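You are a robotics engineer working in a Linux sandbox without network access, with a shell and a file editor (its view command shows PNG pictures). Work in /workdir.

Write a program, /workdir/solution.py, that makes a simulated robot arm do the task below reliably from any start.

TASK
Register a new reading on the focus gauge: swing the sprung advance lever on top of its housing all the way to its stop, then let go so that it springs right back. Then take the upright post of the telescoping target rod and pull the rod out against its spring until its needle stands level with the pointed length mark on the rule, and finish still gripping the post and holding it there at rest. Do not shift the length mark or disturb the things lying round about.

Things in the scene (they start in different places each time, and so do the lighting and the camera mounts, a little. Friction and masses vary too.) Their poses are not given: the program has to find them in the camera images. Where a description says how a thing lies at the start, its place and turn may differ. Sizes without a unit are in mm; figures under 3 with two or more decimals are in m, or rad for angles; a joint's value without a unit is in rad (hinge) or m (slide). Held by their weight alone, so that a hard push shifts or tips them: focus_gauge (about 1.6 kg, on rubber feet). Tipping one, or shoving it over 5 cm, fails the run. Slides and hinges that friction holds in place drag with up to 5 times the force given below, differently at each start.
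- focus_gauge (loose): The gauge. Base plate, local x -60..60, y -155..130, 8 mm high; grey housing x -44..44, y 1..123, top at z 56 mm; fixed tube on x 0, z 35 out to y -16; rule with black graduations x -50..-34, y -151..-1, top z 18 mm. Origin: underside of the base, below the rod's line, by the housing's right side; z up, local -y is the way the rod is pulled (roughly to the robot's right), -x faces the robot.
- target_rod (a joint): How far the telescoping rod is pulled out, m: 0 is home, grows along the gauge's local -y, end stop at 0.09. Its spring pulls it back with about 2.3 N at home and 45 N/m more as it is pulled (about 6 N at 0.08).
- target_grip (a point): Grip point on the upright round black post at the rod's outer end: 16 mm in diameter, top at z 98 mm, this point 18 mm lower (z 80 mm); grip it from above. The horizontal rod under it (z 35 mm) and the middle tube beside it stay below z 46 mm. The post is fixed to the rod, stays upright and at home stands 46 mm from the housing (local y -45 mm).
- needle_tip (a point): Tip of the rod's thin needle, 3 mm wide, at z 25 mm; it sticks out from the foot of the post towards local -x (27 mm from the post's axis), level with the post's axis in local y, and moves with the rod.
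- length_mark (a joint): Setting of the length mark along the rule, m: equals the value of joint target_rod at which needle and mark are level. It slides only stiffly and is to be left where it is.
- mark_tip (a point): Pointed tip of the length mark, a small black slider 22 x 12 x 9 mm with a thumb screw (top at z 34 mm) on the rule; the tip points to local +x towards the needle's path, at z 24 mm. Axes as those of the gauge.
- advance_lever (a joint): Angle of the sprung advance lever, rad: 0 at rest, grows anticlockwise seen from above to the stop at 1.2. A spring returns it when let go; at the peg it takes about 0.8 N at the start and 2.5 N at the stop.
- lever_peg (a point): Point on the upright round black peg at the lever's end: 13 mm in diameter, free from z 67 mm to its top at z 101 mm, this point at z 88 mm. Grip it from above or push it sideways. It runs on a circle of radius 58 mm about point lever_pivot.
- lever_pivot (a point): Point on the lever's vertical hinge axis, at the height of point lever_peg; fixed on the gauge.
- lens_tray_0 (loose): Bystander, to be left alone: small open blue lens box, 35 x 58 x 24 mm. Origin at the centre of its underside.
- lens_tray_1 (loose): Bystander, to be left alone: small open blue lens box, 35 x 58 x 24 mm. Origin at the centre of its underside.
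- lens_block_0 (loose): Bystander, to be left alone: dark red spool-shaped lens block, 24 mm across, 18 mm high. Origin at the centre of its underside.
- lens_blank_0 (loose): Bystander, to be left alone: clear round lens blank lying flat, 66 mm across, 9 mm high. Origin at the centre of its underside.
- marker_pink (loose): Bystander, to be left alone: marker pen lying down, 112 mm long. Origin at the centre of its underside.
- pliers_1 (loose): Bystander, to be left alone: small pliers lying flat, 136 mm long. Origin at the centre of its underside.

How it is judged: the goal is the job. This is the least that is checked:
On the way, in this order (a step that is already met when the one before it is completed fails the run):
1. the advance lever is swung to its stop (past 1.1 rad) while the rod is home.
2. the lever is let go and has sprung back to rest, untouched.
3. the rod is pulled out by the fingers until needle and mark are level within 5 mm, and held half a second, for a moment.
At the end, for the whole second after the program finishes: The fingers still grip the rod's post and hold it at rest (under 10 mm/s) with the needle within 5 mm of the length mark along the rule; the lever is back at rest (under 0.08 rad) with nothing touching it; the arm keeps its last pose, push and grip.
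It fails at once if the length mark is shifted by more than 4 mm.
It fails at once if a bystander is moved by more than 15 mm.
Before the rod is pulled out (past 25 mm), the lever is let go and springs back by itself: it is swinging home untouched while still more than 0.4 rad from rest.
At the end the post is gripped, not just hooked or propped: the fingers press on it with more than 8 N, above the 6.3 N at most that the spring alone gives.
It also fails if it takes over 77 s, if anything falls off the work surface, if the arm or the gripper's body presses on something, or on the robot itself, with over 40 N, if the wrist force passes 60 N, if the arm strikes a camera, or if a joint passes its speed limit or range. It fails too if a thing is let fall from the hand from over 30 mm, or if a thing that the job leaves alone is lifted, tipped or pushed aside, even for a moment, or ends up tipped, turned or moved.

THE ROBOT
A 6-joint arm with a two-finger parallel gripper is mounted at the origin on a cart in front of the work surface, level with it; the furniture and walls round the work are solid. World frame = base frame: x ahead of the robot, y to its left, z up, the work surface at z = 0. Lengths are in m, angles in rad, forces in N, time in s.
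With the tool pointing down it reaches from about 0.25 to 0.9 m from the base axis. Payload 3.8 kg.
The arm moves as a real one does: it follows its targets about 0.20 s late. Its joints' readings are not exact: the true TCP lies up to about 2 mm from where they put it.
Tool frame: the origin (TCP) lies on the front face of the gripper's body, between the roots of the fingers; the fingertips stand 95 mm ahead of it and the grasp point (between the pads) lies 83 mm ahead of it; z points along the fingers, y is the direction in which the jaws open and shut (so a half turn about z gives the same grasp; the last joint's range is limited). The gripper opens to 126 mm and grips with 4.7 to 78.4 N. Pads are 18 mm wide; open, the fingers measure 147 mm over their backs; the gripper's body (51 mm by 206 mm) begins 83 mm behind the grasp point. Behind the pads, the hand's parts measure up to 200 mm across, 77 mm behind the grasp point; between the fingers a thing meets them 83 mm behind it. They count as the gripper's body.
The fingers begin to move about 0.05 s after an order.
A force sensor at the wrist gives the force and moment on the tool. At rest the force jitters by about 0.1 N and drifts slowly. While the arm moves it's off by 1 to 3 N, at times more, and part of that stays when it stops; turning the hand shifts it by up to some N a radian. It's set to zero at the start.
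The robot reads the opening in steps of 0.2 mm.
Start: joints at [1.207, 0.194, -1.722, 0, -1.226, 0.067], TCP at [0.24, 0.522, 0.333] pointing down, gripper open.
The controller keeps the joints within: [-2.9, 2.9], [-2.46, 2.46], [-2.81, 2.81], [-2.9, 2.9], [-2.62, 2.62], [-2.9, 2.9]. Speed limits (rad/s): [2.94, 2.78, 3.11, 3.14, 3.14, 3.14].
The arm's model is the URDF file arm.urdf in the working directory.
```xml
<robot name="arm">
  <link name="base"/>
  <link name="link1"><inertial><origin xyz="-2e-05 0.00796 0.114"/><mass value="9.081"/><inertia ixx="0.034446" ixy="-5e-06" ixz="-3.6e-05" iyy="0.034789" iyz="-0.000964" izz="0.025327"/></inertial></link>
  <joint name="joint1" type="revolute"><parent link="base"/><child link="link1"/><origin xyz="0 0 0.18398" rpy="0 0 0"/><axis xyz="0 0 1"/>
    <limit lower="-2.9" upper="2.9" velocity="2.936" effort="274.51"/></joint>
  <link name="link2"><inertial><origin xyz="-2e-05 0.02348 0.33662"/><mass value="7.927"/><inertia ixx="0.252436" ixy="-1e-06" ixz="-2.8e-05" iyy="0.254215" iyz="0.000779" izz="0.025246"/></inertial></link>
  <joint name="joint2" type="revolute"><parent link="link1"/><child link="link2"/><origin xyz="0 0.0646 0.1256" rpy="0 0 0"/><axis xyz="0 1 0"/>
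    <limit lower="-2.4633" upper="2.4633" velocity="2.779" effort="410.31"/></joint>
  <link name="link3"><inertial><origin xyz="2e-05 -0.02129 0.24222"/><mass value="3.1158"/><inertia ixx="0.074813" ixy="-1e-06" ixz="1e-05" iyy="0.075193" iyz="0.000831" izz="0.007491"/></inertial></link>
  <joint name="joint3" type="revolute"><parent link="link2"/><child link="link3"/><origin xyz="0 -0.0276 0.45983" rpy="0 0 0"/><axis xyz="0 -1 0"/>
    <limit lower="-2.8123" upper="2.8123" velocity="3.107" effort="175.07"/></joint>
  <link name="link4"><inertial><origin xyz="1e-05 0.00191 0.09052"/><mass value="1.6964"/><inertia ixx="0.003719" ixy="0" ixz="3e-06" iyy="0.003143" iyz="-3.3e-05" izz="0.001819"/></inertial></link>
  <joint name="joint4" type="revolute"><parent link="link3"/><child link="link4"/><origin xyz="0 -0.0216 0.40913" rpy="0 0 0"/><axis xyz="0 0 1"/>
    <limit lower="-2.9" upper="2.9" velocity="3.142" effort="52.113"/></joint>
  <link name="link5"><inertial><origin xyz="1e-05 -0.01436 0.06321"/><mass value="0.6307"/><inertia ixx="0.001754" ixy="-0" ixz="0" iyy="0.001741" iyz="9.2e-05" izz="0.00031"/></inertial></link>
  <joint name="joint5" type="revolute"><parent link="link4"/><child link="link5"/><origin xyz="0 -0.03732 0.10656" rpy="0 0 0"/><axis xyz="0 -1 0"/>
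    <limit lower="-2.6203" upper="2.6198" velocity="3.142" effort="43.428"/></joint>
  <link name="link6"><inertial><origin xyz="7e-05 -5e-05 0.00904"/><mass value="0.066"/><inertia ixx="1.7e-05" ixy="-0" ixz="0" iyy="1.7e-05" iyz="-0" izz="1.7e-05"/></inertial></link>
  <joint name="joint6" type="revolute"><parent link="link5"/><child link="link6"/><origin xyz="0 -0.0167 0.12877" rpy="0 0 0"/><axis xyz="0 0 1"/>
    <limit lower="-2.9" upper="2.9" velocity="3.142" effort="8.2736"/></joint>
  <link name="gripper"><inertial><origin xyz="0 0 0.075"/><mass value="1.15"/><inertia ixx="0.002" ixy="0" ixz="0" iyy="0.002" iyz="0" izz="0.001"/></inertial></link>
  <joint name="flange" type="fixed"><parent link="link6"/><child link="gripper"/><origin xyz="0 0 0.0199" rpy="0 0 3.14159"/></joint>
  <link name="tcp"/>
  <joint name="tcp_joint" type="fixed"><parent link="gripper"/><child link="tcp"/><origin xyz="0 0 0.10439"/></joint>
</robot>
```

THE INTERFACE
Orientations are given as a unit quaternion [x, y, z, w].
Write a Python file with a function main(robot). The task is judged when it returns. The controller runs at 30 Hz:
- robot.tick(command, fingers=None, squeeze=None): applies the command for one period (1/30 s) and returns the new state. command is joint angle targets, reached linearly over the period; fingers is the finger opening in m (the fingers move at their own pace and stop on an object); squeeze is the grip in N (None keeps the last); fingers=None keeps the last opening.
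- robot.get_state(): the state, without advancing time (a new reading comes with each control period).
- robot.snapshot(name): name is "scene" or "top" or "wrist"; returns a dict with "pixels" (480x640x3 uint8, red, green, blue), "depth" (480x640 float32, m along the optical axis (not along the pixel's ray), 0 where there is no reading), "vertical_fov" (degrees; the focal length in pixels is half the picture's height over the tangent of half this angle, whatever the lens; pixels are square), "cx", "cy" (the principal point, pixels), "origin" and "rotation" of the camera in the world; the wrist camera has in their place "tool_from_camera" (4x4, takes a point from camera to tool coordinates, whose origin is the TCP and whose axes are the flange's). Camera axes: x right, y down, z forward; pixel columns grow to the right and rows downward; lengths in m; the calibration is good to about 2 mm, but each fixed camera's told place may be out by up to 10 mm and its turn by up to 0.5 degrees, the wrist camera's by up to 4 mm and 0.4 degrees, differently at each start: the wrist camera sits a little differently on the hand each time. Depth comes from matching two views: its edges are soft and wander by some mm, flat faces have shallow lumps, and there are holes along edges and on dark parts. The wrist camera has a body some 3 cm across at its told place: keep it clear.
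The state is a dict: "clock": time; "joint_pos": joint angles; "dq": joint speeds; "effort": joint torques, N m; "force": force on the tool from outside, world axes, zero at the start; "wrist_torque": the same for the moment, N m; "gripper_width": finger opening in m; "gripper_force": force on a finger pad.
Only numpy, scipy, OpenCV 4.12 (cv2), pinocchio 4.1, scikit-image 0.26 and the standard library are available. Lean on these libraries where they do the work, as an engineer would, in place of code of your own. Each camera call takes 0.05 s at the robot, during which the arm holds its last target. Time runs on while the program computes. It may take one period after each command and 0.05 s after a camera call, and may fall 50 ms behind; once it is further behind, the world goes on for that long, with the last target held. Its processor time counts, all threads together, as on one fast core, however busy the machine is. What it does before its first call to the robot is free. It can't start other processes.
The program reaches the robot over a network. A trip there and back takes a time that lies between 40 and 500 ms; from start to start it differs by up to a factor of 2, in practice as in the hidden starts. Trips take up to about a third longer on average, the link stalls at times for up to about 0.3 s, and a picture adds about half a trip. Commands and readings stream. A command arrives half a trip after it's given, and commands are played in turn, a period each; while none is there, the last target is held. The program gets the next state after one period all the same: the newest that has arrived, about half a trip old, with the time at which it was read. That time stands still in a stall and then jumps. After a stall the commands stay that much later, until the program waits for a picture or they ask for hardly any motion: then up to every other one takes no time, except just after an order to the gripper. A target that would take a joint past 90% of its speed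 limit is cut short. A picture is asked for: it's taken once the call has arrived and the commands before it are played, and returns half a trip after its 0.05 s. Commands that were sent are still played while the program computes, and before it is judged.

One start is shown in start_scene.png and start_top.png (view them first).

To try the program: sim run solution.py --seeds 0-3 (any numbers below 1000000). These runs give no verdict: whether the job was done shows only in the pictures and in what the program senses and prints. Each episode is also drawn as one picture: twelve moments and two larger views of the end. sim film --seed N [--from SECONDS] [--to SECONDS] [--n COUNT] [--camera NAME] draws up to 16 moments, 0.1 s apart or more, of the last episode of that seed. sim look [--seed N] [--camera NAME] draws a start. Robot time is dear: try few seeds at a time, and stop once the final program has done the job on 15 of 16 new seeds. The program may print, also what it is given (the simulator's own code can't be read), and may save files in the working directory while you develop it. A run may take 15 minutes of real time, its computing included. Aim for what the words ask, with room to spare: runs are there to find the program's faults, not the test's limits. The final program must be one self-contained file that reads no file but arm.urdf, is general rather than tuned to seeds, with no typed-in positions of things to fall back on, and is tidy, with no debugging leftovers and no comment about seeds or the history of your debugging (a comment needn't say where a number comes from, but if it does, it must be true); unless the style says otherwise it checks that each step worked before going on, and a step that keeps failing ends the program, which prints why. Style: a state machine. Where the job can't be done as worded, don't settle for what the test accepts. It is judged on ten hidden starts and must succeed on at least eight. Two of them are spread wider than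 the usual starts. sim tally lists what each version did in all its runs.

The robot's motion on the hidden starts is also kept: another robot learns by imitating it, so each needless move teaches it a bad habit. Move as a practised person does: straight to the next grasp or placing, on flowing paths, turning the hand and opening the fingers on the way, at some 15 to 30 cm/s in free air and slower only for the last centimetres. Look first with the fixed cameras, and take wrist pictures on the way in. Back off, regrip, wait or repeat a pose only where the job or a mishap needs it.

View /workdir/start_scene.png

View /workdir/start_top.png

```bash
cd /workdir; ls -la; sim --help; nproc; cat arm.urdf | head -5
```

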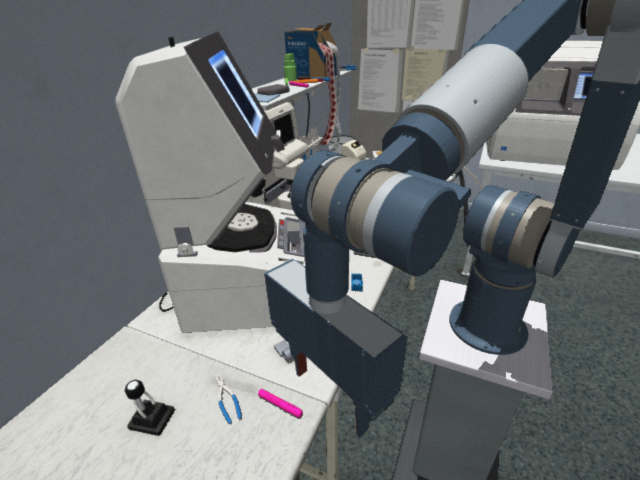

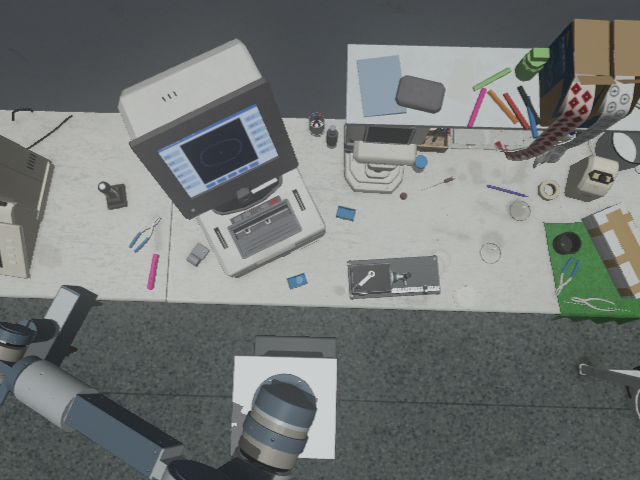

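```text
total 892
drwxr-xr-x  3 agent agent   4096 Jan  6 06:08 .
drwxr-xr-x 23 root  root    4096 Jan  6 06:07 ..
-rw-r--r--  1 agent agent   3054 Jan  1  1970 arm.urdf
drwxr-xr-x  2 agent agent   4096 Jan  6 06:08 pics
-rw-r--r--  1 agent agent 477258 Jan  1  1970 start_scene.png
-rw-r--r--  1 agent agent 414678 Jan  1  1970 start_top.png
usage: sim [-h] {run,look,film,tally} ...

positional arguments:
  {run,look,film,tally}

options:
  -h, --help            show this help message and exit
4
<robot name="arm">
  <link name="base"/>
  <link name="link1"><inertial><origin xyz="-2e-05 0.00796 0.114"/><mass value="9.081"/><inertia ixx="0.034446" ixy="-5e-06" ixz="-3.6e-05" iyy="0.034789" iyz="-0.000964" izz="0.025327"/></inertial></link>
  <joint name="joint1" type="revolute"><parent link="base"/><child link="link1"/><origin xyz="0 0 0.18398" rpy="0 0 0"/><axis xyz="0 0 1"/>
    <limit lower="-2.9" upper="2.9" velocity="2.936" effort="274.51"/></joint>
```

```bash
cd /workdir; for c in run look film tally; do sim $c --help; done; ls pics; python3 -c "
import cv2
i=cv2.imread('start_top.png');cv2.imwrite('/tmp/c.png',cv2.resize(i[230:320,330:460],None,fx=8,fy=8,interpolation=cv2.INTER_CUBIC))"; python3 -c "import matplotlib; print('mpl')"
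```

View /tmp/c.png

```text
usage: sim run [-h] [--seeds SEEDS] [--film] program

positional arguments:
  program

options:
  -h, --help     show this help message and exit
  --seeds SEEDS
  --film
usage: sim look [-h] [--seed SEED] [--camera CAMERA]

options:
  -h, --help       show this help message and exit
  --seed SEED
  --camera CAMERA
usage: sim film [-h] [--seed SEED] [--from START] [--to STOP] [--n N]
                [--camera CAMERA]

options:
  -h, --help       show this help message and exit
  --seed SEED
  --from START
  --to STOP
  --n N
  --camera CAMERA
usage: sim tally [-h] [program]

positional arguments:
  program

options:
  -h, --help  show this help message and exit
Traceback (most recent call last):
  File "<string>", line 1, in <module>
    import matplotlib; print('mpl')
    ^^^^^^^^^^^^^^^^^
ModuleNotFoundError: No module named 'matplotlib'
```

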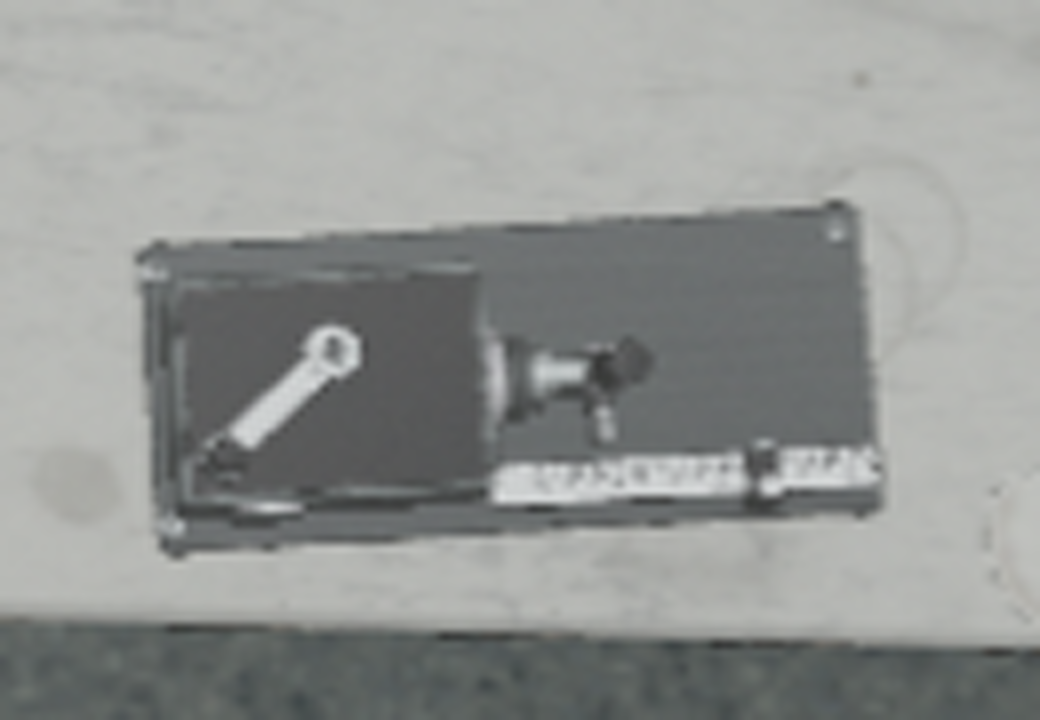

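```bash
cd /workdir; for s in 0 1 2 3 4 5 6 7 8 9 10 11; do sim look --seed $s --camera top; done; sim look --seed 0 --camera wrist; ls pics
mkdir -p dev data; cat > dev/probe.py <<'E'
import pickle,time,numpy as np
def main(robot):
    s=robot.get_state(); print(s)
    d={n:robot.snapshot(n) for n in("top","scene","wrist")}
    d['state']=robot.get_state()
    for n in ("top","scene","wrist"): print(n,{k:v for k,v in d[n].items() if k not in("pixels","depth")})
    print(d['state']['clock'])
    pickle.dump(d,open('data/p_%d.pkl'%(time.time()*1000),'wb'))
E
sim run dev/probe.py --seeds 0-1; ls data
```

```text
picture: /workdir/pics/look_1.png
picture: /workdir/pics/look_2.png
picture: /workdir/pics/look_3.png
picture: /workdir/pics/look_4.png
picture: /workdir/pics/look_5.png
picture: /workdir/pics/look_6.png
picture: /workdir/pics/look_7.png
picture: /workdir/pics/look_8.png
picture: /workdir/pics/look_9.png
picture: /workdir/pics/look_10.png
picture: /workdir/pics/look_11.png
picture: /workdir/pics/look_12.png
picture: /workdir/pics/look_13.png
look_1.png
look_10.png
look_11.png
look_12.png
look_13.png
look_2.png
look_3.png
look_4.png
look_5.png
look_6.png
look_7.png
look_8.png
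look_9.png
seed 0: ran (1.83 s)
  peaks (forces smoothed over 0.04 s; joint_speed as a share of its limit): {'wrist_N': 0.03, 'joint_speed': 0.0}
  printed:
    {'clock': 0.0, 'joint_pos': array([ 1.20718026e+00,  1.94207413e-01, -1.72378973e+00,  8.26011236e-05,
           -1.22569973e+00,  6.71482980e-02]), 'dq': array([ 7.65249297e-04, -4.81013505e-04, -1.49917930e-03, -8.58536452e-04,
           -1.68478854e-03,  4.04190686e-05]), 'effort': array([ 3.05692584e-03, -3.44076373e+01,  2.34606464e+01, -8.75362280e-01,
           -3.93426799e-03,  1.80335584e-03]), 'force': array([0., 0., 0.]), 'wrist_torque': array([-5.05591664e-05, -7.11383624e-04,  4.30323352e-04]), 'gripper_force': 0.0, 'gripper_width': 0.126218}
    top {'vertical_fov': 48.92170440218105, 'cx': 316.18977595900196, 'cy': 233.45074752657078, 'origin': array([ 0.33940196, -0.08585731,  1.64734788]), 'rotation': array([-0.70576815,  0.7058471 , -0.04332187,  0.04236052])}
    scene {'vertical_fov': 65.7738127205992, 'cx': 324.6609449138, 'cy': 239.63643897988575, 'origin': array([0.08159064, 0.8154896 , 0.75134339]), 'rotation': array([-0.17044575,  0.86431972, -0.46189028,  0.10274746])}
    wrist {'vertical_fov': 54.02305436670154, 'cx': 312.7999820235833, 'cy': 238.8663484180239, 'tool_from_camera': array([[-1.30717727e-03, -9.60353646e-01, -2.78781574e-01,
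             8.34250766e-02],
           [ 9.99999087e-01, -1.35050968e-03, -3.66207211e-05,
            -1.30321873e-02],
           [-3.41328372e-04, -2.78781368e-01,  9.60354535e-01,
            -8.49252733e-02],
           [ 0.00000000e+00,  0.00000000e+00,  0.00000000e+00,
             1.00000000e+00]])}
    0.4917
seed 1: ran (2.0 s)
  peaks (forces smoothed over 0.04 s; joint_speed as a share of its limit): {'wrist_N': 0.03, 'joint_speed': 0.0}
  printed:
    {'clock': 0.0, 'joint_pos': array([ 1.20720432e+00,  1.94229461e-01, -1.72382329e+00,  5.86538535e-05,
           -1.22569293e+00,  6.72119332e-02]), 'dq': array([-0.00030458,  0.00027314, -0.001271  , -0.00027905,  0.00129222,
            0.0013903 ]), 'effort': array([ 4.02637561e-03, -3.44134996e+01,  2.34628590e+01, -8.74698372e-01,
            1.00583227e-03,  4.17824263e-03]), 'force': array([0., 0., 0.]), 'wrist_torque': array([0.00824534, 0.00549658, 0.00310694]), 'gripper_force': 0.0, 'gripper_width': 0.126218}
    top {'vertical_fov': 48.92170440218105, 'cx': 316.18977595900196, 'cy': 233.45074752657078, 'origin': array([ 0.33423108, -0.09503797,  1.63968815]), 'rotation': array([-0.69943986,  0.71290445, -0.0361692 ,  0.03525507])}
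    scene {'vertical_fov': 65.7738127205992, 'cx': 324.6609449138, 'cy': 239.63643897988575, 'origin': array([0.09949221, 0.83504283, 0.75018169]), 'rotation': array([-0.19343334,  0.86028614, -0.45951597,  0.10647245])}
    wrist {'vertical_fov': 54.02305436670154, 'cx': 312.7999820235833, 'cy': 238.8663484180239, 'tool_from_camera': array([[-1.30717727e-03, -9.60353646e-01, -2.78781574e-01,
             8.34248884e-02],
           [ 9.99999087e-01, -1.35050968e-03, -3.66207211e-05,
            -1.30300670e-02],
           [-3.41328372e-04, -2.78781368e-01,  9.60354535e-01,
            -8.49261803e-02],
           [ 0.00000000e+00,  0.00000000e+00,  0.00000000e+00,
             1.00000000e+00]])}
    0.6417
2 run
p_1799215766225.pkl
p_1799215766512.pkl
```

```bash
cd /workdir; python3 -c "
import cv2,numpy as np
I=[cv2.imread('pics/look_%d.png'%i) for i in range(1,13)]
print(I[0].shape)
I=[cv2.resize(i[120:360,240:560],None,fx=1.5,fy=1.5) for i in I]
cv2.imwrite('/tmp/c.png',np.vstack([np.hstack(I[k*4:k*4+4]) for k in range(3)]))"
```

View /tmp/c.png

View /workdir/pics/look_13.png

```text
(480, 640, 3)
```

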